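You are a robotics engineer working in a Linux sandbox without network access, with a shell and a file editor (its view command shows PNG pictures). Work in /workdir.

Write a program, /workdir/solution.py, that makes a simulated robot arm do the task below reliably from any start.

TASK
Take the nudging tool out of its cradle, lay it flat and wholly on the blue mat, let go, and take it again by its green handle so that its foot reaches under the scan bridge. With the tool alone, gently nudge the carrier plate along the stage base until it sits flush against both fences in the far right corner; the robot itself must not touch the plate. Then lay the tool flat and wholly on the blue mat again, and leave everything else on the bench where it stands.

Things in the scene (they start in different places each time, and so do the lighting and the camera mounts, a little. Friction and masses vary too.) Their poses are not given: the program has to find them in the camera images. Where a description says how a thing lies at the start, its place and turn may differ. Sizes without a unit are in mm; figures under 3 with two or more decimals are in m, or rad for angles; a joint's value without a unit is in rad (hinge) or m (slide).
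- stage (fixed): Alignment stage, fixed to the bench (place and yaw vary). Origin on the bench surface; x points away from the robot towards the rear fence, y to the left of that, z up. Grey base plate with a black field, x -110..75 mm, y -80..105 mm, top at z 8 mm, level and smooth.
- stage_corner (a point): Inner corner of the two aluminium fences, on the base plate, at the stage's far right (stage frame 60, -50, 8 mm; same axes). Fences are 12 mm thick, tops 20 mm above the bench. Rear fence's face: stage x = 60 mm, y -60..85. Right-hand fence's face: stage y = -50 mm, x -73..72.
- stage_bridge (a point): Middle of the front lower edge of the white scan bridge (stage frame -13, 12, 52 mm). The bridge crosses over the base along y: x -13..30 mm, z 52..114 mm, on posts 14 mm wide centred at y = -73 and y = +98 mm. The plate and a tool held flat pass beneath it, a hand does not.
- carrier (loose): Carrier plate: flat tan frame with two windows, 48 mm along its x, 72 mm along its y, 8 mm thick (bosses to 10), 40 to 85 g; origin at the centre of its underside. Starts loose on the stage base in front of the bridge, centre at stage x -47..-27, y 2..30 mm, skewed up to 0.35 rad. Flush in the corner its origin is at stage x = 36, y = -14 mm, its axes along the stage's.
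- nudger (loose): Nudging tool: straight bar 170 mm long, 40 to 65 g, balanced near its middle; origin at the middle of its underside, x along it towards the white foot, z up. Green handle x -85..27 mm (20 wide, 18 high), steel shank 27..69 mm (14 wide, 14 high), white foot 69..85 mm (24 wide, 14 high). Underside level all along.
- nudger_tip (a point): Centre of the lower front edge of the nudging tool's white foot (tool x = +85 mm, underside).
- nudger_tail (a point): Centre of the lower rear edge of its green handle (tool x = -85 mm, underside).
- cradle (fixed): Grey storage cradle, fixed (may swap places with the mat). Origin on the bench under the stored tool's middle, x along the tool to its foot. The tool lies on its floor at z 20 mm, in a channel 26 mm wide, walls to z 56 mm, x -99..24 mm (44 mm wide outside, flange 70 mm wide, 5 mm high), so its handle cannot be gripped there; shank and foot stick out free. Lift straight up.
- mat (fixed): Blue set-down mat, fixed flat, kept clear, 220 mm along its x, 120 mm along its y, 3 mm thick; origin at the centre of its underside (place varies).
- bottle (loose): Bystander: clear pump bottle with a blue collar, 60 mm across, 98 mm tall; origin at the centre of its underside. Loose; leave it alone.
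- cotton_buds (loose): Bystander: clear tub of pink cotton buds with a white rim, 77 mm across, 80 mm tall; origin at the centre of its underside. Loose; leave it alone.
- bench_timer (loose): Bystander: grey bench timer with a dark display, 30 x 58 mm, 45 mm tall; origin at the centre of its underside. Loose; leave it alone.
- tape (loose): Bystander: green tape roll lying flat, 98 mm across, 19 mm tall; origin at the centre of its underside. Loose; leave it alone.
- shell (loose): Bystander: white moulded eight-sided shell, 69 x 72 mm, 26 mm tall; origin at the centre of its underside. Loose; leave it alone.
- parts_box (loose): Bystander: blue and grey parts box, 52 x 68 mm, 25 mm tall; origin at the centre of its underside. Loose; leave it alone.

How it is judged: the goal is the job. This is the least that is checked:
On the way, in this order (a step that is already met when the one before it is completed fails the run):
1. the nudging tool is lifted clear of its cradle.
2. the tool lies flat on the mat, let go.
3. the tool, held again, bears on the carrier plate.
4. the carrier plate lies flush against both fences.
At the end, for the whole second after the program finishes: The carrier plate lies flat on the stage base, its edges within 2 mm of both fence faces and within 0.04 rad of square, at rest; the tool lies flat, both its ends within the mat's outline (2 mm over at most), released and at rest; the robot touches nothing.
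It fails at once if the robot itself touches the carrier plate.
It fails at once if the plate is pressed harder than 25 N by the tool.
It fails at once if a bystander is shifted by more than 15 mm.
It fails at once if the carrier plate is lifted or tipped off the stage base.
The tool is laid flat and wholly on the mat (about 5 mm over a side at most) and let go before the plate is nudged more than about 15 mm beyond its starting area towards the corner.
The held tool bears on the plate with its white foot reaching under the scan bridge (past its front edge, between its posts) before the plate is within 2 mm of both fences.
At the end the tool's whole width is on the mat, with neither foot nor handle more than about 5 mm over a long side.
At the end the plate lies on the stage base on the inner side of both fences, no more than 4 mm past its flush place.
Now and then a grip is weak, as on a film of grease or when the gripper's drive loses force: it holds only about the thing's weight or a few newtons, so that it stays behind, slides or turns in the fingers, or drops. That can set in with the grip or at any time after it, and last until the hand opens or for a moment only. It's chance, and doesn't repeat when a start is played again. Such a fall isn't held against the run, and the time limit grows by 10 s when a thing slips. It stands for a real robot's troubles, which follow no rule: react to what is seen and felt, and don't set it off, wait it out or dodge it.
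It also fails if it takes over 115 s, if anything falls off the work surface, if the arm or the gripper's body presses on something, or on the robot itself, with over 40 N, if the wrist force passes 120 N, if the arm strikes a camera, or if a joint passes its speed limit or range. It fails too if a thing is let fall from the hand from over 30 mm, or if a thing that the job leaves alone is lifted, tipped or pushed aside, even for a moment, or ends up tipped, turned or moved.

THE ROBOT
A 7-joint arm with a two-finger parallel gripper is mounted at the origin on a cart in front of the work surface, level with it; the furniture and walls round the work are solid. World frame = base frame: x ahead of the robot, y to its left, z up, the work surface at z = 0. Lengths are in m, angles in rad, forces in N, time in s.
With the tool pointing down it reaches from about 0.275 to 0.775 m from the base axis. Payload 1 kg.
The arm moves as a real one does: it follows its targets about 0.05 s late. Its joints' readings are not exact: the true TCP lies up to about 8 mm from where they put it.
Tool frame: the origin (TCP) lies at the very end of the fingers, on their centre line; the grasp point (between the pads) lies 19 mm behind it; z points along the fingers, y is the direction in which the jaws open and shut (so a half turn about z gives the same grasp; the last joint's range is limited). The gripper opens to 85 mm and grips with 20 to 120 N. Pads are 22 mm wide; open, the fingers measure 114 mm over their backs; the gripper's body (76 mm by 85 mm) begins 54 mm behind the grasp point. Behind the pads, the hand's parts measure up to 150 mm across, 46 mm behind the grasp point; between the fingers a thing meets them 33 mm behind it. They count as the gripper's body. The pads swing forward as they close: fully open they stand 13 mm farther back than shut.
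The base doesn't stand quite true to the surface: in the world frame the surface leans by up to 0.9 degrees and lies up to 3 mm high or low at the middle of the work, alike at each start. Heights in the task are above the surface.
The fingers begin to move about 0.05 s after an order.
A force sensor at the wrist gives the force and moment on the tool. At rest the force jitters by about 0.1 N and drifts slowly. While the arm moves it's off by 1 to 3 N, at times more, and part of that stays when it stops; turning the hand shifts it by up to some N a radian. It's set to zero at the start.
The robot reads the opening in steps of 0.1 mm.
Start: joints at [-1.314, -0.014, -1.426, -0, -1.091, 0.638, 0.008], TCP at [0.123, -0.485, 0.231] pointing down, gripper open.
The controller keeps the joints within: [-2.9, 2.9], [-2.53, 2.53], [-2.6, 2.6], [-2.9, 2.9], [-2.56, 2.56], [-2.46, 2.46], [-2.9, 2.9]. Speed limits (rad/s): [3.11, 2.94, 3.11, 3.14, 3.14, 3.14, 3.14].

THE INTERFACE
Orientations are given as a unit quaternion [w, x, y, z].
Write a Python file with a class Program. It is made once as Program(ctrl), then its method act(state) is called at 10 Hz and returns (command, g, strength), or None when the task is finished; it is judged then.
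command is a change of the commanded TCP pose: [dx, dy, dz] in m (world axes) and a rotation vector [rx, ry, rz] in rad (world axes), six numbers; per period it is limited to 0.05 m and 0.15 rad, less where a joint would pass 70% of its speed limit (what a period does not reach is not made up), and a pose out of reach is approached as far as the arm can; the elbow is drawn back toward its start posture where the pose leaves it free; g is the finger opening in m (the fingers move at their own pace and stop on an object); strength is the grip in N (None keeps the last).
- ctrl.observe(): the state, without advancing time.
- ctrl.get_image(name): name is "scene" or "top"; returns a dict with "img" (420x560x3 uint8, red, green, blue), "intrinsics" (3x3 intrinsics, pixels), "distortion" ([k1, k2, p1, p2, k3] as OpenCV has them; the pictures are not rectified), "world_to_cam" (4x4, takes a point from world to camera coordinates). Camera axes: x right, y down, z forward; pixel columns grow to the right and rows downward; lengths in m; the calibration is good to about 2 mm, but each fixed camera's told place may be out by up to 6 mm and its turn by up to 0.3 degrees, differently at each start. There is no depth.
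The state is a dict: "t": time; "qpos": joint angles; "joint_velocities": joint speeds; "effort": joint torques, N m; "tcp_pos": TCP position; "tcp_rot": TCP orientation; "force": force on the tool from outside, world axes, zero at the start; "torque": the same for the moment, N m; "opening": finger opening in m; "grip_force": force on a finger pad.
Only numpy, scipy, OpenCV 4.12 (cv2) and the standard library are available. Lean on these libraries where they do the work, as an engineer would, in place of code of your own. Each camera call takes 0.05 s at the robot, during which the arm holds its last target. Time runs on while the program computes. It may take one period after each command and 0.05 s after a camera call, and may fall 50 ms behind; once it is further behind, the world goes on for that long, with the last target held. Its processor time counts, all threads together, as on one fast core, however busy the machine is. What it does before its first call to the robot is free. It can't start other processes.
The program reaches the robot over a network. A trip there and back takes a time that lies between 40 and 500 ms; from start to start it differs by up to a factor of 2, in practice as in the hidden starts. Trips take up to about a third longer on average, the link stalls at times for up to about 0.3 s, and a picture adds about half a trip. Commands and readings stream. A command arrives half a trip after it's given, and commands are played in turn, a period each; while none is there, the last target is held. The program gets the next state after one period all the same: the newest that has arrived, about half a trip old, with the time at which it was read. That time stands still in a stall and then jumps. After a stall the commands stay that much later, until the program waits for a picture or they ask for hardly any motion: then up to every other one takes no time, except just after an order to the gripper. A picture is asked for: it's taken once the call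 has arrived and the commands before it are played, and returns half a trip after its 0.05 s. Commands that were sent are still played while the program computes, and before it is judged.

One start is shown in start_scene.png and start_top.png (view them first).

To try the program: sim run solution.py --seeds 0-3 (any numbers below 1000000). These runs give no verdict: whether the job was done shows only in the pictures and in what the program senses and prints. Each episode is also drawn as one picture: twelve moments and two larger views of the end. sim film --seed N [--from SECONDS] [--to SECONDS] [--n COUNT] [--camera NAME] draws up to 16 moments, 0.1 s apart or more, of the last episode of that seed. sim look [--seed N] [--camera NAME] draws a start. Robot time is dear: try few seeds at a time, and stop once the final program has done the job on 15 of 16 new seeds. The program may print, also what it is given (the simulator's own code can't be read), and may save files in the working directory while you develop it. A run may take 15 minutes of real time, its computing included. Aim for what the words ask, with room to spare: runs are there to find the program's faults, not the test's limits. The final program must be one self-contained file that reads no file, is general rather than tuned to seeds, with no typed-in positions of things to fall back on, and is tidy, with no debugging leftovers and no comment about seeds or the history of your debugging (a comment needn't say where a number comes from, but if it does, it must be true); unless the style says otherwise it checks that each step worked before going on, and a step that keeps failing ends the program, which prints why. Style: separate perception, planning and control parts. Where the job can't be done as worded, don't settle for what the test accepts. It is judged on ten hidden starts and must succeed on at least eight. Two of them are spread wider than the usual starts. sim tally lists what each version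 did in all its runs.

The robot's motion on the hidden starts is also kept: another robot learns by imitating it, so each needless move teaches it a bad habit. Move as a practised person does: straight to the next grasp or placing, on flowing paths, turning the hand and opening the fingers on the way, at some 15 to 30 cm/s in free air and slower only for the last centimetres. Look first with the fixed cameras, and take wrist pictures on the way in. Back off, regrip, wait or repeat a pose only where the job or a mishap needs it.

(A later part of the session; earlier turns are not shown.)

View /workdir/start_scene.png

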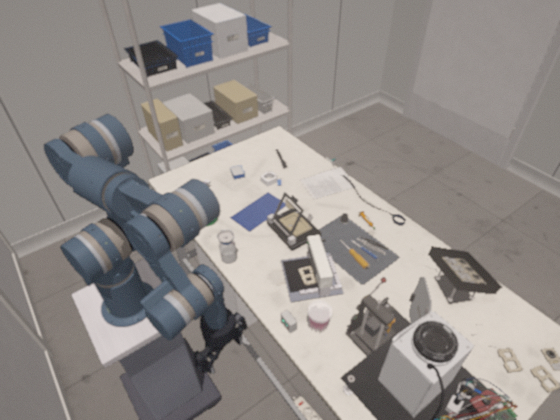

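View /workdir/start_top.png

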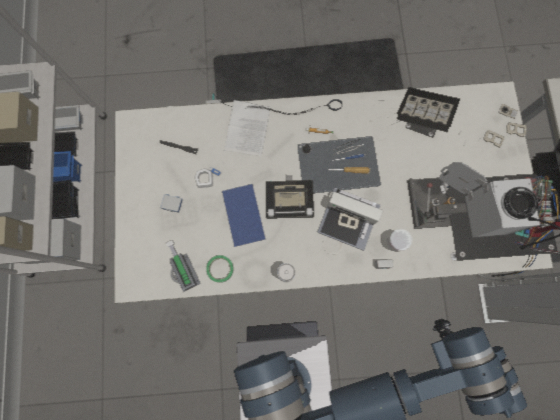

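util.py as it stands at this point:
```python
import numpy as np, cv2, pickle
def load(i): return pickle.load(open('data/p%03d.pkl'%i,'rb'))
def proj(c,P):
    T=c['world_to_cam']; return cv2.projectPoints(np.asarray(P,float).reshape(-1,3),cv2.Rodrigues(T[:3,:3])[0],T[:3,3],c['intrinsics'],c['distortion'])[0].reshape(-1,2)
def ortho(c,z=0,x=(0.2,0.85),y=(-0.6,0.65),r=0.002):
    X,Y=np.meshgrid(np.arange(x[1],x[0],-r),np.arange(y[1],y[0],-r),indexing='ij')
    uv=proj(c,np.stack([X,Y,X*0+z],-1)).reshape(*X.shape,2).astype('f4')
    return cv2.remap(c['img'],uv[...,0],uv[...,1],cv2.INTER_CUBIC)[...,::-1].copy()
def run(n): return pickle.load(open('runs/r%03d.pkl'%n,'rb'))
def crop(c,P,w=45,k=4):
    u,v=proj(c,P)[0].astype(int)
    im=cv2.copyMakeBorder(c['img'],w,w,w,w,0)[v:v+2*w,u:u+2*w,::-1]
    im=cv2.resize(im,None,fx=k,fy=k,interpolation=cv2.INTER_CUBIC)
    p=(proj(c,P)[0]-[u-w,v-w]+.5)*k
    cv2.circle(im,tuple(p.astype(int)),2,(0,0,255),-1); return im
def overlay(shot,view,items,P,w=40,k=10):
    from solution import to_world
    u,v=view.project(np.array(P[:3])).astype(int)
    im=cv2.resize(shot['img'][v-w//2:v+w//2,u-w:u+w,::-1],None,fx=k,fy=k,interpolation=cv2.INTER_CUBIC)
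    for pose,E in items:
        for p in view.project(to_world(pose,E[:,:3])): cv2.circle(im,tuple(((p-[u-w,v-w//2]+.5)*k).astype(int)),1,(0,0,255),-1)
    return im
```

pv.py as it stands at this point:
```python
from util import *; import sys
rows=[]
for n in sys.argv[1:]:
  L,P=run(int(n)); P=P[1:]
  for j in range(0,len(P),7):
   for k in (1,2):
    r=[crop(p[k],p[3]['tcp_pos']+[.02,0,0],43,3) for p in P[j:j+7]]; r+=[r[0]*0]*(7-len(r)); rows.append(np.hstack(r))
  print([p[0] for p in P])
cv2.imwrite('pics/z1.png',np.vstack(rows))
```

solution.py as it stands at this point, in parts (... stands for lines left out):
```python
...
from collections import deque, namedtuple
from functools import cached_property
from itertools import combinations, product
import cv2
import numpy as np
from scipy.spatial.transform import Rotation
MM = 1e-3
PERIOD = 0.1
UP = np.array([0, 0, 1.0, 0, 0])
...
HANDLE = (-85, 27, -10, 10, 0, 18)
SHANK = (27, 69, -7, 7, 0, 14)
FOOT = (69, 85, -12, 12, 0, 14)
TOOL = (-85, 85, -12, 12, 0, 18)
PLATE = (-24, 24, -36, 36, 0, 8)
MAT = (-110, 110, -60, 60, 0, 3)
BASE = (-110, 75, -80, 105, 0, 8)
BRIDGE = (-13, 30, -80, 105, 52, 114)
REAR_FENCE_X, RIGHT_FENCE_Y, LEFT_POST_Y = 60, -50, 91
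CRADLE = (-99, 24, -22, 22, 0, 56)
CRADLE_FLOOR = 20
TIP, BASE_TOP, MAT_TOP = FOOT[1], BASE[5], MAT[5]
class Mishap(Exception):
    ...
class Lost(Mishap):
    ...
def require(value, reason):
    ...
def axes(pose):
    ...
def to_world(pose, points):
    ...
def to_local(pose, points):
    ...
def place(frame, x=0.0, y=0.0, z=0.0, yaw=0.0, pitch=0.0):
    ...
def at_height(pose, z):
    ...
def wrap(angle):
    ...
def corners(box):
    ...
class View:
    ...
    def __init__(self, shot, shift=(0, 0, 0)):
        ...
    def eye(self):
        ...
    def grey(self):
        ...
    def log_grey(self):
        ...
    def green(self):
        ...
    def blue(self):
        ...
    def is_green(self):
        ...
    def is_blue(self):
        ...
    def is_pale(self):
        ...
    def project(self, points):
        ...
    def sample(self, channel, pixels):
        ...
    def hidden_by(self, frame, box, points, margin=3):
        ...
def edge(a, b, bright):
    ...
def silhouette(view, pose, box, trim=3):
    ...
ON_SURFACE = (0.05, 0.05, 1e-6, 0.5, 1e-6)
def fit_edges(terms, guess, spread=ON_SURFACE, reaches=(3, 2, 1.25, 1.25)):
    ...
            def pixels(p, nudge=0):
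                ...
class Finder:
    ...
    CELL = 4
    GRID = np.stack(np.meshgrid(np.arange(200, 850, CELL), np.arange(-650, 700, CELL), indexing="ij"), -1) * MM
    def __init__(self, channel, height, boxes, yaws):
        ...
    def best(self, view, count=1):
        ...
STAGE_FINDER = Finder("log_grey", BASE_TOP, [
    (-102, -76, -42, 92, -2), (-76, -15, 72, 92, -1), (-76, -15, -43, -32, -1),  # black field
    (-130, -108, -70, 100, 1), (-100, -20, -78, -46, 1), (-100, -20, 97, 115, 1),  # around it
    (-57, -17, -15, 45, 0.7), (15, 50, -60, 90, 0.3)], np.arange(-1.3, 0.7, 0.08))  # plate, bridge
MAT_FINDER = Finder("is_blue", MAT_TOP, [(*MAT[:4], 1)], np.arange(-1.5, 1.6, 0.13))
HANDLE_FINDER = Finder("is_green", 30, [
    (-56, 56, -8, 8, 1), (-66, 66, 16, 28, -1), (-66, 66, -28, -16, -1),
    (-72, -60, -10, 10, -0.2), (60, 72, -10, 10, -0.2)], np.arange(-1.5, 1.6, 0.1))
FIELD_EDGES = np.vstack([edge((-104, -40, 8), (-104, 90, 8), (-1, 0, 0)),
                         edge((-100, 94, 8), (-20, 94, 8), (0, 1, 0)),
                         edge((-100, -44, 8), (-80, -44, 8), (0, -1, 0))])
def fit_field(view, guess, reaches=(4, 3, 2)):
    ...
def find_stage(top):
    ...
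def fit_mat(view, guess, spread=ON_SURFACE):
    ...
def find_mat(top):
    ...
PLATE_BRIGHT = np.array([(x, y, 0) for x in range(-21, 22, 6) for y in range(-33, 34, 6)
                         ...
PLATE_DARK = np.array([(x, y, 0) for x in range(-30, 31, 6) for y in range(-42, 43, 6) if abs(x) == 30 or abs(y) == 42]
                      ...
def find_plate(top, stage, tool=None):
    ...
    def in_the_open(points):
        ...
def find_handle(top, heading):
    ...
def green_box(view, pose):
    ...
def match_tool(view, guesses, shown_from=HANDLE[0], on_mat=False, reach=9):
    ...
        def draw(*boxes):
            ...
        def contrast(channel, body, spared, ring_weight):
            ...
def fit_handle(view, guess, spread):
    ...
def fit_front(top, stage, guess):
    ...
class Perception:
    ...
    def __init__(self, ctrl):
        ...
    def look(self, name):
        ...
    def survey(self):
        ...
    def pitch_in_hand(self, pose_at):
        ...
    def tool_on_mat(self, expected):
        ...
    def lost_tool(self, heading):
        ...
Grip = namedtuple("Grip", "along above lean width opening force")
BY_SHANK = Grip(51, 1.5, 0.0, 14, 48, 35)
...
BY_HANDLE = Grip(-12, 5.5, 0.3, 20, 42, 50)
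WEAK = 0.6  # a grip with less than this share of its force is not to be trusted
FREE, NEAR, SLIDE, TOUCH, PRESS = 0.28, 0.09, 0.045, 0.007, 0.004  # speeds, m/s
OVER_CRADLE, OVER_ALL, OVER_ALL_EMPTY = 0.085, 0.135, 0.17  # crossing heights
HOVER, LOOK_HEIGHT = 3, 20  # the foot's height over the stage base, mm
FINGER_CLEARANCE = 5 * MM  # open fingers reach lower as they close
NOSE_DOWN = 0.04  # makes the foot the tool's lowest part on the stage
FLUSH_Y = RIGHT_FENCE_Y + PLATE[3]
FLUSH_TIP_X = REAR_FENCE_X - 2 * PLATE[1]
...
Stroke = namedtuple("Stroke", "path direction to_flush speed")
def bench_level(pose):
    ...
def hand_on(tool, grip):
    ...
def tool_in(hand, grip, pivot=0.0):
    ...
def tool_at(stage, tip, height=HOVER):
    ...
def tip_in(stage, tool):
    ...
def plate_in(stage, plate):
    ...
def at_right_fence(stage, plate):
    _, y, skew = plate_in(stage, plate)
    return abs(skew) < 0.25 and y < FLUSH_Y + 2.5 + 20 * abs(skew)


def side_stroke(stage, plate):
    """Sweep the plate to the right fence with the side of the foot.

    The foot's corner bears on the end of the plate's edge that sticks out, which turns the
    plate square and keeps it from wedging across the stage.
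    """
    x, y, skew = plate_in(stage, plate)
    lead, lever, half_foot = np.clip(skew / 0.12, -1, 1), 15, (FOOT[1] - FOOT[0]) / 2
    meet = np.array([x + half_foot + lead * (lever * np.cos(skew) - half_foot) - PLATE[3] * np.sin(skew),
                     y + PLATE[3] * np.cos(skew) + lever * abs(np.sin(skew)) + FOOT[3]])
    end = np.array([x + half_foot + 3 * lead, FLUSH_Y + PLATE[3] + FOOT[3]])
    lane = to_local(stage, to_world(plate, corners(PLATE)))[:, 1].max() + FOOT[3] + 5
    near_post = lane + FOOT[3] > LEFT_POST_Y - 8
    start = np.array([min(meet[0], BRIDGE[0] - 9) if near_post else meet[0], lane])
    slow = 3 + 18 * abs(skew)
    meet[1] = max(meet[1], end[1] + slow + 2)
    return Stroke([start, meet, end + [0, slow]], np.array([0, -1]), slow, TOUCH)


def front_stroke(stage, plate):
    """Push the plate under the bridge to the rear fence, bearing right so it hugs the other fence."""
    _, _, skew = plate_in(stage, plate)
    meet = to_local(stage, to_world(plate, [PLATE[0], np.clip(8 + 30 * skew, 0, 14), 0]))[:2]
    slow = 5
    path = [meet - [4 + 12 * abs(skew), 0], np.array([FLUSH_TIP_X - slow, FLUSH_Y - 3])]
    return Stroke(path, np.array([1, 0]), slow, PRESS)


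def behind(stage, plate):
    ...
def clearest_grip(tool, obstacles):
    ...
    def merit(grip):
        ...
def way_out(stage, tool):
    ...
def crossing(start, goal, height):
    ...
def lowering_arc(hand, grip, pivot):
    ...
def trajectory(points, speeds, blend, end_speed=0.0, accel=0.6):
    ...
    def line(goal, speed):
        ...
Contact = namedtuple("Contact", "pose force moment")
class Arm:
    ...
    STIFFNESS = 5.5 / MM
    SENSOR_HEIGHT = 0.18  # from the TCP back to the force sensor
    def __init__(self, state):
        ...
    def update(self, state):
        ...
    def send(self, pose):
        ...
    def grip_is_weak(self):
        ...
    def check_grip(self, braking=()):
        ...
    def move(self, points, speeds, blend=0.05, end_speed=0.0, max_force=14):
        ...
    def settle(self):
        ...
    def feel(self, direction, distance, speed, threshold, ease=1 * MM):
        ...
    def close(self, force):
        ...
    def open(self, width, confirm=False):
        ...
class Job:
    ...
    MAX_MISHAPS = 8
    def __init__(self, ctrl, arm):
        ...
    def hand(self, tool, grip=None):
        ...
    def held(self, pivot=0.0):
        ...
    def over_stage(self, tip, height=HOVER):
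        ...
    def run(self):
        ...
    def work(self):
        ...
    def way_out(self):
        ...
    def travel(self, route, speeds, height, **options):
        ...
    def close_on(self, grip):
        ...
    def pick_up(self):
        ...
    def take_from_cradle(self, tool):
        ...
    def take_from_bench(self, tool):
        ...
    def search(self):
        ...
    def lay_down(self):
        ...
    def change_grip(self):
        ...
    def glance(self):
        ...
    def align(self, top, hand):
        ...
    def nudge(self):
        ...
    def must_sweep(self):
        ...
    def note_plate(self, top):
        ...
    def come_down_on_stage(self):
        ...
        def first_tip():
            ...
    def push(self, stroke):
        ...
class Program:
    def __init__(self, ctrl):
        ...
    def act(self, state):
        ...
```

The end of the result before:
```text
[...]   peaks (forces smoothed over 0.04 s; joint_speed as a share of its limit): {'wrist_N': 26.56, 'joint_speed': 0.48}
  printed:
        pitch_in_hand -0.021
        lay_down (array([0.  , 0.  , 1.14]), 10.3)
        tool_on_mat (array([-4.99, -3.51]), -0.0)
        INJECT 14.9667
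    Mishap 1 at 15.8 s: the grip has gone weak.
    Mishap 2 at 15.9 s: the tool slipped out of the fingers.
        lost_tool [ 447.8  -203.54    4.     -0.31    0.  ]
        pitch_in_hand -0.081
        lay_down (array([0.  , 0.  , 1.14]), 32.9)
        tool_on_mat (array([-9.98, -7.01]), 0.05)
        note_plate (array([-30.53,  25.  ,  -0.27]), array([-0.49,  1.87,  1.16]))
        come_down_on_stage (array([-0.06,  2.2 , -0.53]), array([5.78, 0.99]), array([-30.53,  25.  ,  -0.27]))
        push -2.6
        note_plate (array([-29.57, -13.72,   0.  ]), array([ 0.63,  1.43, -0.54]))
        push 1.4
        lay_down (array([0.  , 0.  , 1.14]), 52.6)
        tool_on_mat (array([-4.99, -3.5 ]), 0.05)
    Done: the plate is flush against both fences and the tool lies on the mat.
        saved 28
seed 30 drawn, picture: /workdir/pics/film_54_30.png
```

```bash
cd /workdir; python3 - <<'E'
s=open('solution.py').read()
def span(a,b,new):
    global s
    i=s.index(a); j=s.index(b,i); s=s[:i]+new+s[j:]
span("    lane = to_local","def front_stroke",'''    lane = to_local(stage, to_world(plate, corners(PLATE)))[:, 1].max() + FOOT[3] + 5
    slow = 3 + 18 * abs(skew)
    meet[1] = max(meet[1], end[1] + slow + 2)
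    path = [np.array([meet[0], lane]), meet, end + [0, slow]]
    post = np.array([BRIDGE[0] - 7, LEFT_POST_Y - FOOT[3] - 6])
    if lane > post[1] and max(meet[0], end[0]) > post[0]:  # stay in front of the post until past it
        path[:2] = [np.array([min(meet[0], post[0]), y]) for y in (lane, post[1])] + [meet] * int(meet[1] < post[1] - 2)
    return Stroke(path, np.array([0, -1]), slow, TOUCH)


''')
s=s.replace("y < FLUSH_Y + 2.5 + 20","y < FLUSH_Y + 3.5 + 20")
open('solution.py','w').write(s)
E
cat > t10.py <<'E'
from util import *; from solution import *; import os
np.set_printoptions(suppress=True,precision=2,linewidth=160)
class C:
    def __init__(s,d): s.d=d
    def get_image(s,n): return s.d[n]
st=np.zeros(5)
for p in ((-25,30,-.35),(-20,37,-.5),(-25,30,.35),(-27,20,-.2),(-47,2,.35)): print(p,np.array(side_stroke(st,place(st,p[0],p[1],8,p[2])).path).round().tolist())
S=[{k:load(i)[k][0] for k in('top','scene')} for i in range(24)]; D=[]
for n in range(6,29):
    L,P=run(n); Q=np.array([l[0]['qpos'] for l in L]); r=np.array([np.hypot(*l[0]['tcp_pos'][:2]) for l in L])
    if n>=22: S.append({p[0]:p[1] for p in P[:2]})
    if n%4==0: print(n,Q.min(0),Q.max(0),r.min().round(3),r.max().round(3))
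    if n>=17:
      a,b=ortho(P[0][1],.03,(.3,.8),(-.6,.55),.0025),ortho(P[-2][1],.03,(.3,.8),(-.6,.55),.0025); D.append(np.clip(cv2.absdiff(a,b)*3.,0,255).astype('u1'))
cv2.imwrite('pics/z2.png',np.vstack([np.hstack(D[j:j+3]) for j in range(0,12,3)]))
ims=[]
for d in S:
    e=Perception(C(d)); t=e.survey(); v=e.look('top'); f=e.mat if e.mat[1]<.25 else e.cradle
    X,Y=np.meshgrid(np.arange(150,-240,-1.6),np.arange(130,-230,-1.6),indexing='ij')
    im=cv2.remap(d['top']['img'],v.project(to_world(f,np.dstack([X,Y,X*0+80]))).astype('f4'),None,cv2.INTER_CUBIC)[...,::-1].copy()
    g=lambda x,y:(int((130-y)/1.6),int((150-x)/1.6))
    if f is e.mat: cv2.rectangle(im,g(-15,68),g(-55,-68),(0,0,255)); cv2.rectangle(im,g(0,42),g(-86,-42),(0,0,255))
    cv2.rectangle(im,g(66,70),g(36,-70),(0,255,255)); ims.append(im)
ims+=[ims[0]*0]*(32-len(ims))
cv2.imwrite('pics/z1.png',np.vstack([np.hstack(ims[j:j+8]) for j in range(0,32,8)]))
E
python3 t10.py
```

View /workdir/pics/z1.png

View /workdir/pics/z2.png

```bash
cd /workdir; sed -n '/^class Perception/,$p' solution.py
```

```text
(-25, 30, -0.35) [[-20.0, 89.0], [-20.0, 73.0], [-20.0, 43.0]]
(-20, 37, -0.5) [[-20.0, 97.0], [-20.0, 73.0], [-15.0, 46.0]]
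(-25, 30, 0.35) [[-23.0, 89.0], [-23.0, 73.0], [-14.0, 43.0]]
(-27, 20, -0.2) [[-20.0, 77.0], [-20.0, 73.0], [-19.0, 70.0], [-22.0, 41.0]]
(-47, 2, 0.35) [[-45.0, 61.0], [-45.0, 53.0], [-36.0, 43.0]]
8 [-1.31 -0.57 -2.17 -0.2  -1.25  0.06 -0.48] [ 0.85  0.62 -1.12  0.12 -0.76  0.67  0.69] 0.378 0.668
12 [-1.31 -0.48 -2.07 -0.17 -1.23  0.08 -0.14] [ 0.79  0.58 -1.17  0.04 -0.78  0.68  0.57] 0.393 0.654
16 [-1.31 -0.49 -2.07 -0.17 -1.2   0.09 -0.31] [ 0.77  0.84 -0.83  0.08 -0.66  0.83  0.49] 0.415 0.738
20 [-1.31 -0.8  -2.17 -0.29 -1.35  0.05 -0.11] [ 0.81  0.76 -0.94  0.03 -0.7   0.78  1.61] 0.36 0.714
24 [-1.31 -0.5  -2.1  -0.35 -1.24  0.08 -0.41] [ 0.79  0.84 -0.83  0.11 -0.66  0.83  0.81] 0.387 0.737
28 [-1.31 -0.81 -2.13 -0.01 -1.34  0.07 -0.33] [ 0.62  0.59 -1.07  0.09 -0.76  0.74  0.45] 0.329 0.666
```

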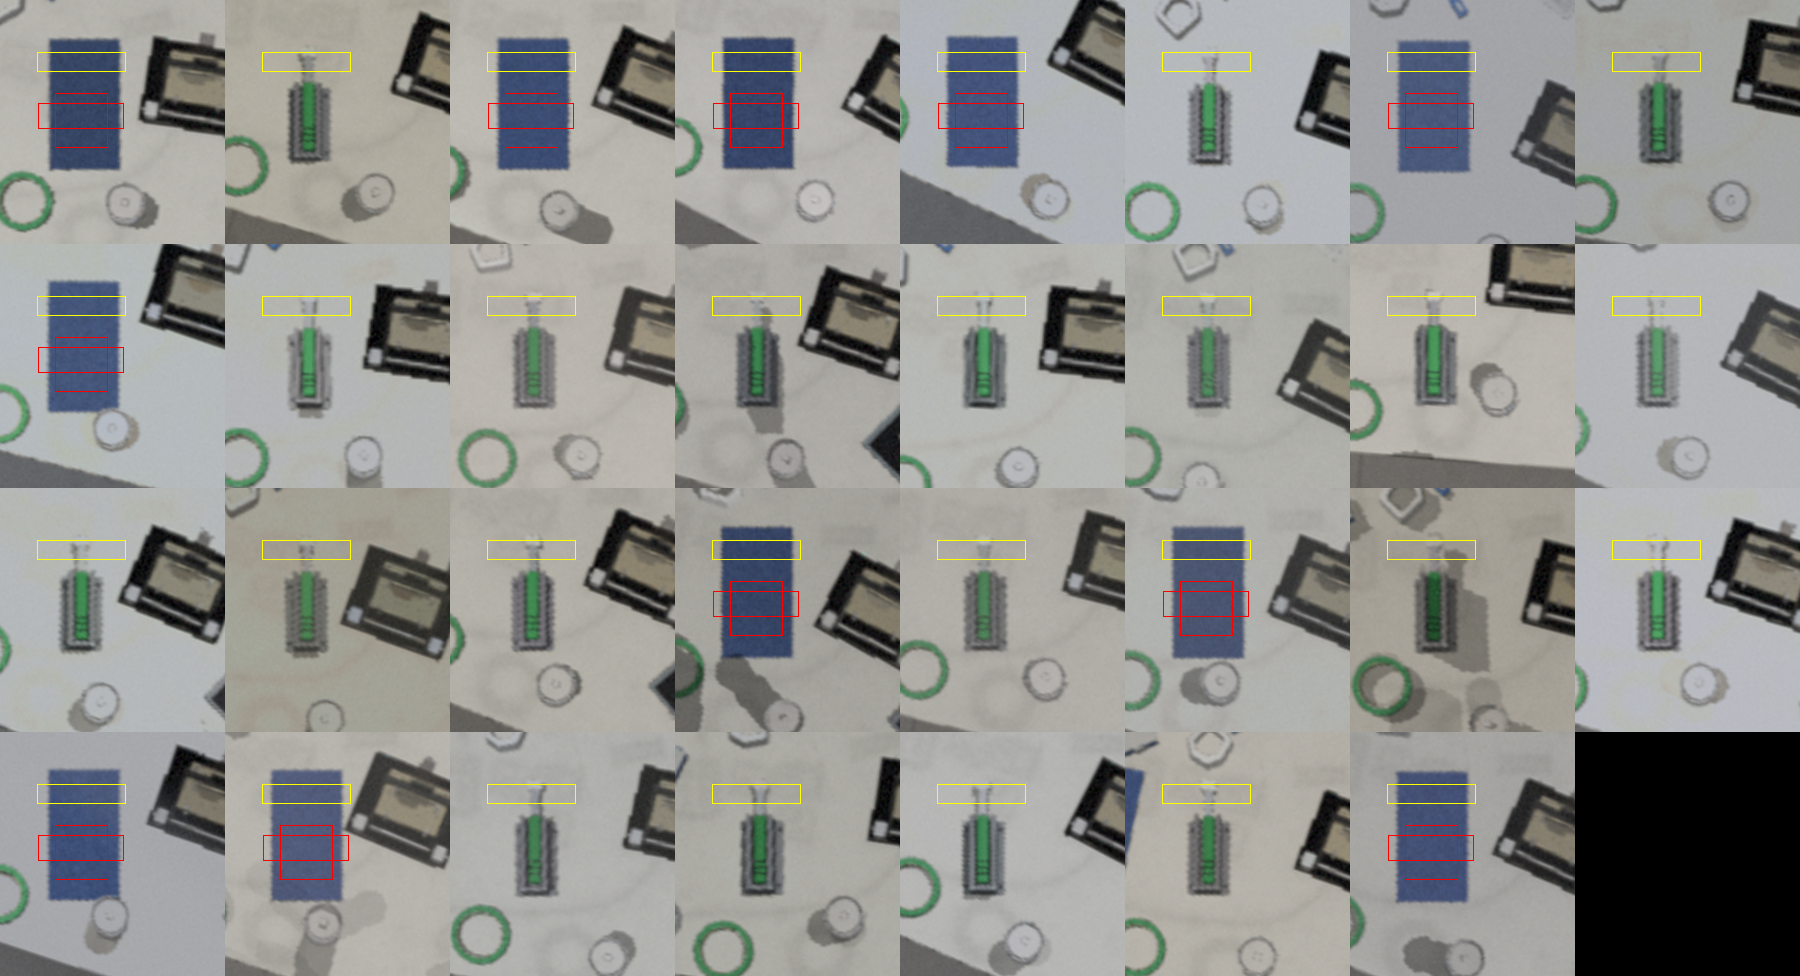

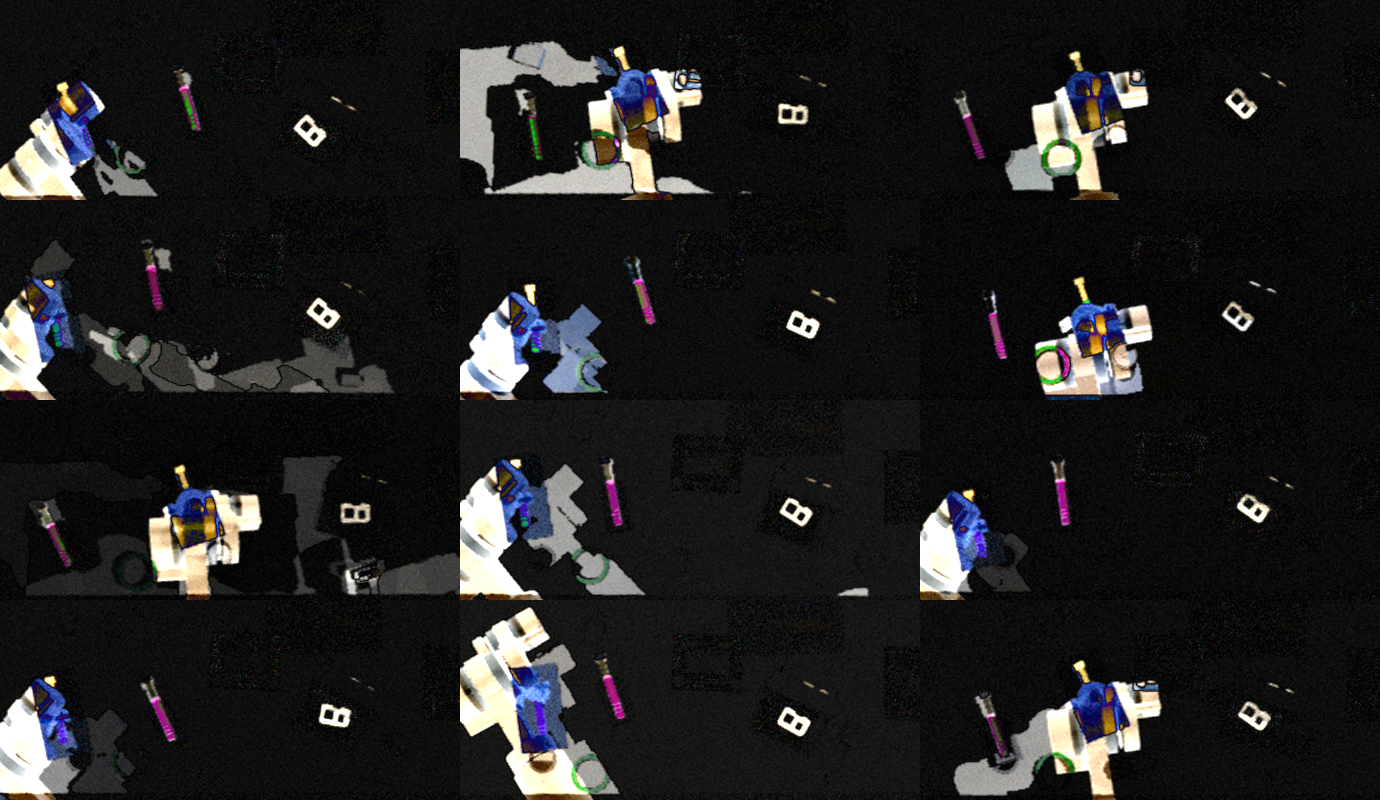

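```text
class Perception:
    """Keeps the bench's layout and answers the job's questions with fresh pictures.

    The cameras disagree by some millimetres. The layout is kept in their mean frame, and
    each camera's pictures are shifted into that frame.
    """

    def __init__(self, ctrl):
        self.ctrl = ctrl
        self.shift = {"top": np.zeros(3), "scene": np.zeros(3)}
        self.stage = self.mat = self.cradle = self.plate = None

    def look(self, name):
        return View(self.ctrl.get_image(name), self.shift[name])

    def survey(self):
        """Find stage, plate, mat and cradle; returns the stored tool's pose."""
        top, scene = self.look("top"), self.look("scene")
        stage = require(find_stage(top), "the stage is not to be seen")
        other, support = fit_field(scene, stage, reaches=(7, 5, 3, 2))
        if support > 0.7:
            half = (other[:3] - stage[:3]) / 2
            self.shift = {"top": -half, "scene": half}
            top.shift = -half
            stage[:3] += half
        self.stage = stage
        self.plate = require(find_plate(top, stage), "the plate is not to be seen on the stage")
        self.mat = require(find_mat(top), "the mat is not to be seen")
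        guess = require(find_handle(top, heading=0), "the tool is not to be seen")
        guess[2] = CRADLE_FLOOR * MM
        tool, _ = fit_edges([(top, "green", silhouette(top, guess, (*HANDLE[:4], 17, 18)))], guess)
        self.cradle = at_height(tool, 0)
        return tool

    def pitch_in_hand(self, pose_at):
        """The held tool's pitch, or None if it isn't there; pose_at gives its pose for a pitch."""
        scene = self.look("scene")
        score, pose = match_tool(scene, map(pose_at, np.arange(-1.6, 1.61, 0.1)))
        return fit_handle(scene, pose, (0.01, 0.01, 1e-6, 1e-6, 0.1))[4] if score > 0.25 else None

    def tool_on_mat(self, expected):
        """The pose of the tool that was just let go, or None unless it lies wholly on the mat."""
        scene = self.look("scene")
        mat, support = fit_mat(scene, self.mat, (0.01, 0.01, 1e-6, 1e-6, 1e-6))
        if support > 0.2:
            scene.shift = scene.shift + mat[:3] - self.mat[:3]
        guesses = [place(expected, yaw=yaw) for yaw in np.arange(-0.3, 0.31, 0.05)]
        score, pose = match_tool(scene, guesses, on_mat=True)
        inside = (np.abs(to_local(self.mat, to_world(pose, corners(TOOL)))[:, :2]) < [MAT[1] - 5, MAT[3] - 5]).all()
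        return pose if score > 0.4 and inside else None

    def lost_tool(self, heading):
        """Search the bench for the tool; the second camera tells how high it lies."""
        top = self.look("top")
        guess = find_handle(top, heading)
        if guess is None:
            return None
        ray = np.r_[(top.eye - guess[:3]) / (top.eye[2] - guess[2]), 0, 0]
        guesses = [guess + ray * (z * MM - guess[2]) for z in range(0, 61, 4)]
        score, seen = match_tool(self.look("scene"), guesses, reach=0)
        return fit_handle(top, seen if score > 0.3 else guesses[0], ON_SURFACE)


# ------------------------------------------------------------------------------ planning

# Where the TCP is on the tool (mm along it and above its underside), how far the hand leans
# back, the width gripped and the jaws' opening on the way in (mm), and the force (N).
Grip = namedtuple("Grip", "along above lean width opening force")
BY_SHANK = Grip(51, 1.5, 0.0, 14, 48, 35)
# Leaning back keeps the hand off the bridge and the wrist out of the top camera's view.
BY_HANDLE = Grip(-12, 5.5, 0.3, 20, 42, 50)
WEAK = 0.6  # a grip with less than this share of its force is not to be trusted

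FREE, NEAR, SLIDE, TOUCH, PRESS = 0.28, 0.09, 0.045, 0.007, 0.004  # speeds, m/s
OVER_CRADLE, OVER_ALL, OVER_ALL_EMPTY = 0.085, 0.135, 0.17  # crossing heights
HOVER, LOOK_HEIGHT = 3, 20  # the foot's height over the stage base, mm
FINGER_CLEARANCE = 5 * MM  # open fingers reach lower as they close
NOSE_DOWN = 0.04  # makes the foot the tool's lowest part on the stage
FLUSH_Y = RIGHT_FENCE_Y + PLATE[3]
FLUSH_TIP_X = REAR_FENCE_X - 2 * PLATE[1]

# Tip positions (x, y) in the stage frame, mm: the quick part of a push, the direction of its
# slow part, how far that goes until the plate is flush with the fence, and its speed.
Stroke = namedtuple("Stroke", "path direction to_flush speed")


def bench_level(pose):
    """About where the arm reads the bench's surface, as measured by touch; the job feels for the rest."""
    return (7 * MM + 0.011 * pose[1]) * UP


def hand_on(tool, grip):
    hand = place(tool, grip.along, 0, grip.above, pitch=-grip.lean)
    return hand + bench_level(hand)


def tool_in(hand, grip, pivot=0.0):
    """The held tool's pose, after it has turned by pivot about the middle of the pads."""
    pads = place(place(hand - bench_level(hand), pitch=grip.lean), z=7 - grip.above, pitch=pivot)
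    return place(pads, -grip.along, 0, -7)


def tool_at(stage, tip, height=HOVER):
    return place(place(stage, *tip, BASE_TOP + height, pitch=NOSE_DOWN), x=-TIP)


def tip_in(stage, tool):
    return to_local(stage, to_world(tool, [TIP, 0, 0]))


def plate_in(stage, plate):
    return (*to_local(stage, plate[:3])[:2], wrap(plate[3] - stage[3]))


def at_right_fence(stage, plate):
    _, y, skew = plate_in(stage, plate)
    return abs(skew) < 0.25 and y < FLUSH_Y + 3.5 + 20 * abs(skew)


def side_stroke(stage, plate):
    """Sweep the plate to the right fence with the side of the foot.

    The foot's corner bears on the end of the plate's edge that sticks out, which turns the
    plate square and keeps it from wedging across the stage.
    """
    x, y, skew = plate_in(stage, plate)
    lead, lever, half_foot = np.clip(skew / 0.12, -1, 1), 15, (FOOT[1] - FOOT[0]) / 2
    meet = np.array([x + half_foot + lead * (lever * np.cos(skew) - half_foot) - PLATE[3] * np.sin(skew),
                     y + PLATE[3] * np.cos(skew) + lever * abs(np.sin(skew)) + FOOT[3]])
    end = np.array([x + half_foot + 3 * lead, FLUSH_Y + PLATE[3] + FOOT[3]])
    lane = to_local(stage, to_world(plate, corners(PLATE)))[:, 1].max() + FOOT[3] + 5
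    slow = 3 + 18 * abs(skew)
    meet[1] = max(meet[1], end[1] + slow + 2)
    path = [np.array([meet[0], lane]), meet, end + [0, slow]]
    post = np.array([BRIDGE[0] - 7, LEFT_POST_Y - FOOT[3] - 6])
    if lane > post[1] and max(meet[0], end[0]) > post[0]:  # stay in front of the post until past it
        path[:2] = [np.array([min(meet[0], post[0]), y]) for y in (lane, post[1])] + [meet] * int(meet[1] < post[1] - 2)
    return Stroke(path, np.array([0, -1]), slow, TOUCH)


def front_stroke(stage, plate):
    """Push the plate under the bridge to the rear fence, bearing right so it hugs the other fence."""
    _, _, skew = plate_in(stage, plate)
    meet = to_local(stage, to_world(plate, [PLATE[0], np.clip(8 + 30 * skew, 0, 14), 0]))[:2]
    slow = 5
    path = [meet - [4 + 12 * abs(skew), 0], np.array([FLUSH_TIP_X - slow, FLUSH_Y - 3])]
    return Stroke(path, np.array([1, 0]), slow, PRESS)


def behind(stage, plate):
    """Tip positions that lead from the plate's left side round to its back, once it is swept right."""
    x = plate_in(stage, plate)[0] + PLATE[0] - 20
    return [np.array([x, FLUSH_Y + PLATE[3] + FOOT[3] + 14]), np.array([x, FLUSH_Y + 8])]


def clearest_grip(tool, obstacles):
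    """A grip on a fallen tool that keeps the open hand away from the (frame, box) obstacles."""
    hull = [(x, y * half_width, z) for x in (-15, 0, 15) for y in np.linspace(-1, 1, 13)
            for z, half_width in ((0, 40), (20, 46), (40, 56), (60, 72), (90, 72))]
    hull += list(product((-42, 42), (-30, 0, 30), (73, 120)))

    def merit(grip):
        points = to_world(place(tool, grip.along, 0, grip.above, pitch=-grip.lean), hull)
        room = 20
        for frame, box in obstacles:
            local = to_local(frame, points)
            outside = np.maximum(box[0::2] - local, local - box[1::2])
            room = min(room, outside.max(1).min())
        return room - abs(grip.along) / 20

    facing_out = np.cos(tool[3] - np.arctan2(tool[1], tool[0])) > 0.4
    return max((Grip(along, 5.5, lean, 14 if along > SHANK[0] else 20, 50, 50)
                for along in (0, -20, -40, -60, -72, BY_SHANK.along) for lean in (0.0, 0.3 * facing_out)), key=merit)


def way_out(stage, tool):
    """The tool pose that frees its foot from the scan bridge, if it is near or under it."""
    x, y, z = tip_in(stage, tool)
    if BRIDGE[0] - 25 < x < BASE[1] and BASE[2] < y < BASE[3] and z < BRIDGE[4]:
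        return [place(tool, x=BRIDGE[0] - 45 - x) + 4 * MM * UP]
    return []


def crossing(start, goal, height):
    """Waypoints from start up to a height and across to above goal.

    A long crossing is bent to pass neither close to the arm's base nor out among the tall
    things at the back of the bench.
    """
    if np.linalg.norm(goal[:2] - start[:2]) < 0.02:
        return []
    points = [at_height(start, height)] if start[2] < height - 0.01 else []
    if np.linalg.norm(goal[:2] - start[:2]) > 0.3 and start[1] * goal[1] < 0:
        middle = start + (goal - start) * np.clip(start[1] / (start[1] - goal[1]), 0.35, 0.65)
        radius = np.linalg.norm(middle[:2])
        middle[:2] *= np.clip(radius, 0.37, 0.44 if height < 0.15 else 0.56) / radius
        points.append(at_height(middle, max(middle[2], height)))
    return points + [at_height(goal, height)]


def lowering_arc(hand, grip, pivot):
    """Hand poses that set a hanging tool's low end down first and then lay the rest flat."""
    arm = abs((TIP if pivot > 0 else HANDLE[0]) - grip.along) * MM
    heading = np.sign(pivot) * np.array([np.cos(hand[3]), np.sin(hand[3])])
    return [hand + np.r_[heading * arm * (1 - np.cos(a)), arm * np.sin(a), 0, 0]
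            for a in np.arange(abs(pivot), 0.15, -0.25)]


def trajectory(points, speeds, blend, end_speed=0.0, accel=0.6):
    """One pose a period along the points, with rounded corners and even acceleration."""
    scale = np.array([1, 1, 1, 0.25, 0.25])
    points = np.array(points) * scale
    path, limit = [points[0]], [0.0]

    def line(goal, speed):
        count = int(np.linalg.norm(goal - path[-1]) / (0.5 * MM)) + 2
        path.extend(np.linspace(path[-1], goal, count + 1)[1:])
        limit.extend([speed] * count)

    for i in range(1, len(points) - 1):
        legs = points[[i - 1, i + 1]] - points[i]
        lengths = np.linalg.norm(legs, axis=1) + 1e-9
        cuts = np.minimum(blend, lengths / 2)
        before, after = legs * (cuts / lengths)[:, None]
        line(points[i] + before, speeds[i - 1])
        u = np.linspace(0, 1, 61)[1:, None]
        bend = np.linalg.norm((legs / lengths[:, None]).sum(0)) + 1e-6
        path.extend(points[i] + (1 - u) ** 2 * before + u ** 2 * after)
        limit.extend(np.minimum(np.linspace(speeds[i - 1], speeds[i], 60), np.sqrt(2 * accel * cuts.mean() / bend) + 1e-3))
    line(points[-1], speeds[-1])
    limit[-1] = end_speed

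    path = np.array(path)
    steps = np.linalg.norm(np.diff(path, axis=0), axis=1) + 1e-9
    gain = 2 * accel * np.r_[0, np.cumsum(steps)]
    square = np.minimum.accumulate(np.square(limit) - gain) + gain
    square = np.minimum.accumulate((square + gain)[::-1])[::-1] - gain
    speed = np.sqrt(square.clip(0))
    times = np.r_[0, np.cumsum(2 * steps / (speed[1:] + speed[:-1] + 1e-6))]
    ticks = np.linspace(0, times[-1], int(np.ceil(times[-1] / PERIOD)) + 1)[1:]
    return np.column_stack([np.interp(ticks, times, column) for column in path.T]) / scale


# ------------------------------------------------------------------------------- control

Contact = namedtuple("Contact", "pose force moment")


class Arm:
    """Motions as generators that yield one command a period and watch force and grip."""

    STIFFNESS = 5.5 / MM
    SENSOR_HEIGHT = 0.18  # from the TCP back to the force sensor

    def __init__(self, state):
        self.rotation = Rotation.from_quat(np.roll(state["tcp_rot"], -1))
        heading = self.rotation.as_matrix()[:2, 0]
        self.target = np.r_[state["tcp_pos"], np.arctan2(heading[1], heading[0]), 0]
        self.opening, self.strength = 85 * MM, BY_SHANK.force
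        self.held_width = None  # the opening at which the tool was gripped
        self.watch_grip = False  # a fall in grip force is to raise a Mishap
        self.wrenches = deque(maxlen=8)
        self.update(state)

    def update(self, state):
        self.state = state
        self.position, self.force = np.array(state["tcp_pos"]), np.array(state["force"])
        to_sensor = -self.SENSOR_HEIGHT * Rotation.from_quat(np.roll(state["tcp_rot"], -1)).as_matrix()[:, 2]
        self.wrenches.append(np.r_[self.force, state["torque"] + np.cross(to_sensor, self.force)])  # about the TCP

    def send(self, pose):
        rotation = Rotation.from_euler("xyz", [np.pi, pose[4], pose[3]])
        command = np.r_[pose[:3] - self.target[:3], (rotation * self.rotation.inv()).as_rotvec()]
        self.target, self.rotation = np.array(pose), rotation
        yield command, self.opening, self.strength
        if self.held_width is not None and self.state["opening"] < self.held_width - 3.5 * MM:
            self.held_width = None
            raise Lost("the tool slipped out of the fingers")

    def grip_is_weak(self):
        return self.state["grip_force"] < WEAK * self.strength

    def check_grip(self, braking=()):
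        if self.watch_grip and self.grip_is_weak():
            self.watch_grip = False
            for pose in braking:
                yield from self.send(pose)
            raise Mishap("the grip has gone weak")

    def move(self, points, speeds, blend=0.05, end_speed=0.0, max_force=14):
        """Follow the points; stop and back off if something is in the way."""
        poses = trajectory([self.target, *points], np.broadcast_to(speeds, len(points)), blend, end_speed)
        for i, pose in enumerate(poses):
            step = pose[:3] - self.target[:3]
            direction = step / (np.linalg.norm(step) + 1e-9)
            if -self.force @ direction > max_force:
                back = np.r_[self.position - 8 * MM * direction, self.target[3:]]
                for retreat in trajectory([self.target, back], [FREE], blend, accel=1.5):
                    yield from self.send(retreat)
                raise Mishap("the hand or the tool ran into something")
            yield from self.send(pose)
            ahead = poses[min(i + 1, len(poses) - 1)] - pose
            yield from self.check_grip(braking=(pose + share * ahead for share in (0.7, 1.0)))

    def settle(self):
        """Wait until the arm has really arrived."""
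        for _ in range(10):
            if np.linalg.norm(self.position - self.target[:3]) < 1.5 * MM:
                return
            yield from self.send(self.target)

    def feel(self, direction, distance, speed, threshold, ease=1 * MM):
        """Creep on until a force resists, then ease off; returns the Contact, or None.
< truncated lines 314-349 >
...en(self, width, confirm=False):
        """Open the fingers. They are clear after two periods; confirm also waits for the reading."""
        self.held_width, self.watch_grip, self.opening = None, False, width * MM
        for periods in range(20):
            if periods >= 2 and (not confirm or self.state["opening"] > self.opening - 2 * MM):
                break
            yield from self.send(self.target)


class Job:
    """The task's sequence. Each step checks itself and raises a Mishap if it went wrong."""

    MAX_MISHAPS = 8

    def __init__(self, ctrl, arm):
        self.ctrl, self.arm, self.eyes = ctrl, arm, Perception(ctrl)
        self.offset = np.zeros(5)  # the arm's reading of a pose less the cameras'
        self.mat_offset = None  # the same at the mat, once the tool has been laid there
        self.resting = None  # the tool's pose while it lies somewhere known
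        self.grip = None  # how the tool is held
        self.steady = True  # the held tool is believed to sit as it was gripped
        self.from_mat = False  # the grip was taken on the mat, so it fits the mat's height
        self.pushing_home = False  # the plate is on its way under the bridge
        self.plate_touched = self.plate_done = False

    def hand(self, tool, grip=None):
        return hand_on(tool, grip or self.grip) + self.offset

    def held(self, pivot=0.0):
        return tool_in(self.arm.target - self.offset, self.grip, pivot)

    def over_stage(self, tip, height=HOVER):
        return self.hand(tool_at(self.eyes.stage, tip, height))

    def run(self):
        try:
            self.resting = self.eyes.survey()
        except Mishap as reason:
            print(f"Giving up: {reason}.")
            return
        for count in range(1, self.MAX_MISHAPS + 1):
            try:
                yield from self.work()
                print("Done: the plate is flush against both fences and the tool lies on the mat.")
                return
            except Mishap as reason:
                print(f"Mishap {count} at {self.arm.state['t']:.1f} s: {reason}.")
                self.steady = self.arm.watch_grip = False
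                if isinstance(reason, Lost) or self.grip is None:
                    self.grip = self.resting = self.arm.held_width = None
        print("Giving up: too many mishaps.")

    def work(self):
        """Carry on from whatever state the job is in."""
        if self.grip is None:
            if self.resting is None:
                yield from self.search()
            yield from self.pick_up()
        if not self.plate_done:
            if not (self.steady and self.grip is BY_HANDLE and self.mat_offset is not None):
                yield from self.lay_down()
                yield from self.change_grip()
            yield from self.nudge()
        yield from self.lay_down()
        yield from self.arm.move([self.arm.target + 0.07 * UP], FREE)
        require(self.eyes.tool_on_mat(self.resting), "the tool doesn't lie properly on the mat")

    def way_out(self):
        return [] if self.grip is None else [self.hand(tool) for tool in way_out(self.eyes.stage, self.held())]

    def travel(self, route, speeds, height, **options):
        """Draw the tool out from under the bridge if need be, cross at a height, follow the route."""
        out = self.way_out()
        start = (out or [self.arm.target])[-1]
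        over = crossing(start, route[0], height + bench_level(start)[2])
        yield from self.arm.move(out + over + route, [0.15] * len(out) + [FREE] * len(over) + speeds, **options)

    def close_on(self, grip):
        """Shut the fingers on the tool; the width at which they stop tells what they have met."""
        arm = self.arm
        for _ in range(3):
            width = yield from arm.close(grip.force)
            if -4 < width - grip.width < 2 and not arm.grip_is_weak():
                self.grip, self.resting, self.steady, self.from_mat = grip, None, True, False
                arm.held_width, arm.watch_grip = width * MM, True
                return
            print(f"No proper grip ({width:.1f} mm, {arm.state['grip_force']:.0f} N); gripping again.")
            yield from arm.open(grip.opening, confirm=True)
            shift = np.zeros(5)
            if width < 8:  # above the tool
                shift = -4 * MM * UP
            elif grip is BY_SHANK and width > 16:  # on the foot, or else on the handle or the cradle
                shift[:2] = axes(arm.target)[:2, 0] * (-9 if 21.5 < width < 30 else 10) * MM
            self.offset = self.offset + shift
            yield from arm.move([arm.target + shift], SLIDE)
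        raise Mishap("the fingers get no proper grip on the tool")

    def pick_up(self):
        tool, cradle = self.resting, self.eyes.cradle
        x, y, z = to_local(cradle, tool[:3])
        if -15 < x < 45 and abs(y) < 12 and z < CRADLE[5] - 12 and abs(wrap(tool[3] - cradle[3])) < 0.2:
            yield from self.take_from_cradle(place(cradle, x=max(x, 0), z=CRADLE_FLOOR))
        else:
            yield from self.take_from_bench(tool)

    def take_from_cradle(self, tool):
        arm = self.arm
        arm.opening = BY_SHANK.opening * MM
        goal = self.hand(tool, BY_SHANK)
        yield from self.travel([goal + 0.025 * UP, goal], [FREE, NEAR], OVER_ALL_EMPTY, blend=0.08)
        for _ in range(3):
            yield from self.close_on(BY_SHANK)
            gripped, arm.watch_grip = arm.target, False  # here the picture judges the grip
            yield from arm.move([gripped + (OVER_CRADLE - CRADLE_FLOOR * MM) * UP], 0.16, max_force=30)
            pitch = self.eyes.pitch_in_hand(self.held)
            if pitch is not None and abs(pitch) < 0.14 and not arm.grip_is_weak():
                arm.watch_grip = True
                return
            print("The tool isn't held firm and level; putting it back to grip it again.")
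            yield from arm.move([gripped], 0.06, max_force=25)
            self.grip = None
            yield from arm.open(BY_SHANK.opening, confirm=True)
        raise Mishap("the tool doesn't come out of its cradle level")

    def take_from_bench(self, tool):
        """Take the tool wherever it fell, coming down with care and feeling for what it lies on."""
        arm, eyes = self.arm, self.eyes
        bearing = np.arctan2(tool[1], tool[0])
        tool[3] = bearing + wrap(tool[3] - bearing)
        grip = clearest_grip(tool, [(eyes.cradle, CRADLE), (eyes.stage, BRIDGE), (eyes.plate, (*PLATE[:5], 20))])
        arm.opening = grip.opening * MM
        goal = self.hand(tool, grip)
        yield from self.travel([goal + 0.08 * UP, goal + 4 * MM * UP], [FREE, 0.025], OVER_ALL_EMPTY,
                               blend=0.02, end_speed=TOUCH, max_force=5)
        floor = yield from arm.feel(-UP, 22 * MM, TOUCH, 2.5, ease=FINGER_CLEARANCE)
        if floor is None:
            yield from arm.move([goal], SLIDE)
        yield from arm.settle()
        yield from self.close_on(grip)
        self.steady = False

    def search(self):
        """Draw the hand back out of the cameras' way and look for the tool."""
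        arm = self.arm
        heading, bearing = arm.target[3], np.arctan2(arm.target[1], arm.target[0])
        yield from arm.open(BY_SHANK.opening)
        for side in (bearing, bearing - 0.7 * np.sign(bearing)):
            rise = [at_height(arm.target, OVER_ALL_EMPTY)] if arm.target[2] < OVER_ALL_EMPTY - 0.01 else []
            yield from arm.move(rise + [place(np.array([0, 0, 0, side, 0]), 360, 0, 200, pitch=-0.3)], FREE, max_force=30)
            self.resting = self.eyes.lost_tool(heading)
            if self.resting is not None:
                return
        raise Mishap("the tool is not to be seen")

    def lay_down(self):
        """Lay the tool in the middle of the mat and let go."""
        arm, pivot = self.arm, 0.0
        tool = place(self.eyes.mat, z=MAT_TOP)
        offset = self.offset if self.mat_offset is None else self.mat_offset
        goal = hand_on(tool, self.grip) + offset
        if not self.steady:
            if np.linalg.norm((arm.target - goal)[:2]) > 0.02:
                out = self.way_out()
                clear = (out or [arm.target])[-1]
                yield from arm.move(out + [at_height(clear, max(clear[2], OVER_ALL))], 0.15, max_force=30)
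            pitch = self.eyes.pitch_in_hand(self.held)
            pivot = 0.0 if pitch is None else pitch - self.held()[4]
        levelled = np.clip(pivot, -0.15, 0.3)  # the wrist takes out this much, the mat the rest
        goal[4] -= levelled
        arc = lowering_arc(goal, self.grip, pivot - levelled)
        height = OVER_CRADLE if self.grip is BY_SHANK and self.steady else OVER_ALL
        if arc:
            height += arc[0][2] - goal[2]
            arm.strength = 20
        margin = (2 if self.from_mat and self.steady else 5) * MM
        route = [(arc or [goal])[0] + 0.02 * UP, *arc, goal + margin * UP]
        yield from self.travel(route, [FREE] + [0.07] * (len(arc) + 1), height, end_speed=TOUCH,
                               max_force=14 if self.steady else 30)
        down = yield from arm.feel(-UP, margin + 14 * MM, TOUCH, 2.5, ease=1.5 * MM)
        require(down, "the mat is not where it should be")
        if self.mat_offset is None:
            self.mat_offset = offset + (down.pose[2] - goal[2]) * UP
        self.offset, self.grip, self.resting = self.mat_offset, None, tool
        yield from arm.open(BY_HANDLE.opening)

    def change_grip(self):
        """Slide the open hand back along the tool to its handle, check the tool, and grip."""
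        arm = self.arm
        goal = self.hand(self.resting, BY_HANDLE)
        yield from arm.move([(arm.target + goal) / 2 + 0.025 * UP, goal], 0.18, max_force=25)
        seen = require(self.eyes.tool_on_mat(self.resting), "the tool doesn't lie properly on the mat")
        along = to_local(self.resting, seen[:3])[0]
        if abs(along) > 13:
            yield from arm.move([self.hand(place(self.resting, x=along), BY_HANDLE)], NEAR)
        if self.offset[2] > 4 * MM:  # too high to be the mat: the tool must have come down on one end
            floor = yield from arm.feel(-UP, 20 * MM, TOUCH, 2.5, ease=FINGER_CLEARANCE)
            require(floor, "the mat is not where it should be")
            self.offset = self.mat_offset = self.offset + (floor.pose[2] + FINGER_CLEARANCE - goal[2]) * UP
            yield from arm.settle()
        yield from self.close_on(BY_HANDLE)
        self.from_mat = True

    def glance(self):
        """A picture from above and the hand's pose in it."""
        top = self.eyes.look("top")
        return top, np.r_[self.ctrl.observe()["tcp_pos"], self.arm.target[3:]]

    def align(self, top, hand):
        """Correct the offset by where the picture shows the held tool; returns how far (mm) its tip was out."""
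        believed = tool_in(hand - self.offset, self.grip)
        seen = require(fit_front(top, self.eyes.stage, believed), "the tool doesn't sit in the hand as it should")
        self.offset = hand - hand_on(seen, self.grip)
        return np.linalg.norm(tip_in(self.eyes.stage, seen) - tip_in(self.eyes.stage, believed))

    def nudge(self):
        """Sweep the plate to the right fence, then push it along that into the corner."""
        eyes = self.eyes
        yield from self.come_down_on_stage()
        for _ in range(4):
            if self.must_sweep():
                yield from self.push(side_stroke(eyes.stage, eyes.plate))
                retreat = behind(eyes.stage, eyes.plate)
            else:
                self.pushing_home, stroke = True, front_stroke(eyes.stage, eyes.plate)
                self.plate_done = abs((yield from self.push(stroke))) < 4
                if self.plate_done:
                    return
                print("The plate didn't stop at its flush place; looking again.")
                retreat = [stroke.path[0] - [12, 0]]
            yield from self.arm.move([self.over_stage(tip) for tip in retreat], 0.12, blend=0.014)
            top, hand = self.glance()
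            if self.align(top, hand) > 7:
                raise Mishap("the tool has shifted in the fingers")
            self.note_plate(top)
        raise Mishap("the plate doesn't go into the corner")

    def must_sweep(self):
        return not self.pushing_home and not at_right_fence(self.eyes.stage, self.eyes.plate)

    def note_plate(self, top):
        plate = find_plate(top, self.eyes.stage, self.held())
        if plate is not None:
            self.eyes.plate, self.pushing_home = plate, False
        elif not self.pushing_home:
            raise Mishap("the plate is not to be seen")

    def come_down_on_stage(self):
        """Arrive above the first push, sight the tool, and feel for the base with its foot."""
        arm, eyes = self.arm, self.eyes

        def first_tip():
            if self.must_sweep():
                return side_stroke(eyes.stage, eyes.plate).path[0]
            return front_stroke(eyes.stage, eyes.plate).path[0] - [6, 0]

        x, y = first_tip()
        lookout = (min(x, BRIDGE[0] - 32), min(y + 8, 84))
        yield from self.travel([self.over_stage(lookout, LOOK_HEIGHT)], [0.2], OVER_ALL)
        top, hand = self.glance()
        self.align(top, hand)
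        if self.plate_touched:
            self.note_plate(top)
        tip, self.plate_touched = first_tip(), True
        yield from arm.move([self.over_stage(tip, 16), self.over_stage(tip, 5)], [NEAR, SLIDE], end_speed=TOUCH)
        down = yield from arm.feel(-UP, 16 * MM, TOUCH, 2, ease=HOVER * MM)
        require(down, "the stage base is not where it should be")
        lever = -down.moment @ axes(arm.target)[:, 1] / down.force[2]
        if lever < 0.035:  # firmly held, the tool touches with its far end
            raise Mishap("the tool gives way in the fingers")
        self.offset = self.offset + (down.pose[2] - self.over_stage(tip, 0)[2]) * UP
        self.align(top, hand)  # again, now that the tool's height in the picture is known

    def push(self, stroke):
        """Push until the fence is felt; returns how far (mm) short of flush that was."""
        points = [self.over_stage(tip) for tip in stroke.path]
        yield from self.arm.move(points, SLIDE, blend=0.004, end_speed=stroke.speed, max_force=8)
        direction = np.r_[axes(self.eyes.stage)[:, :2] @ stroke.direction, 0, 0]
        stop = yield from self.arm.feel(direction, (stroke.to_flush + 7) * MM, stroke.speed, 2.5, ease=1.5 * MM)
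        require(stop, "the plate is not felt against the fence")
        return stroke.to_flush - (stop.pose - points[-1]) @ direction / MM


class Program:
    def __init__(self, ctrl):
        self.ctrl, self.arm, self.commands = ctrl, None, None

    def act(self, state):
        if self.arm is None:
            self.arm = Arm(state)
            self.commands = Job(self.ctrl, self.arm).run()
        self.arm.update(state)
        return next(self.commands, None)
```

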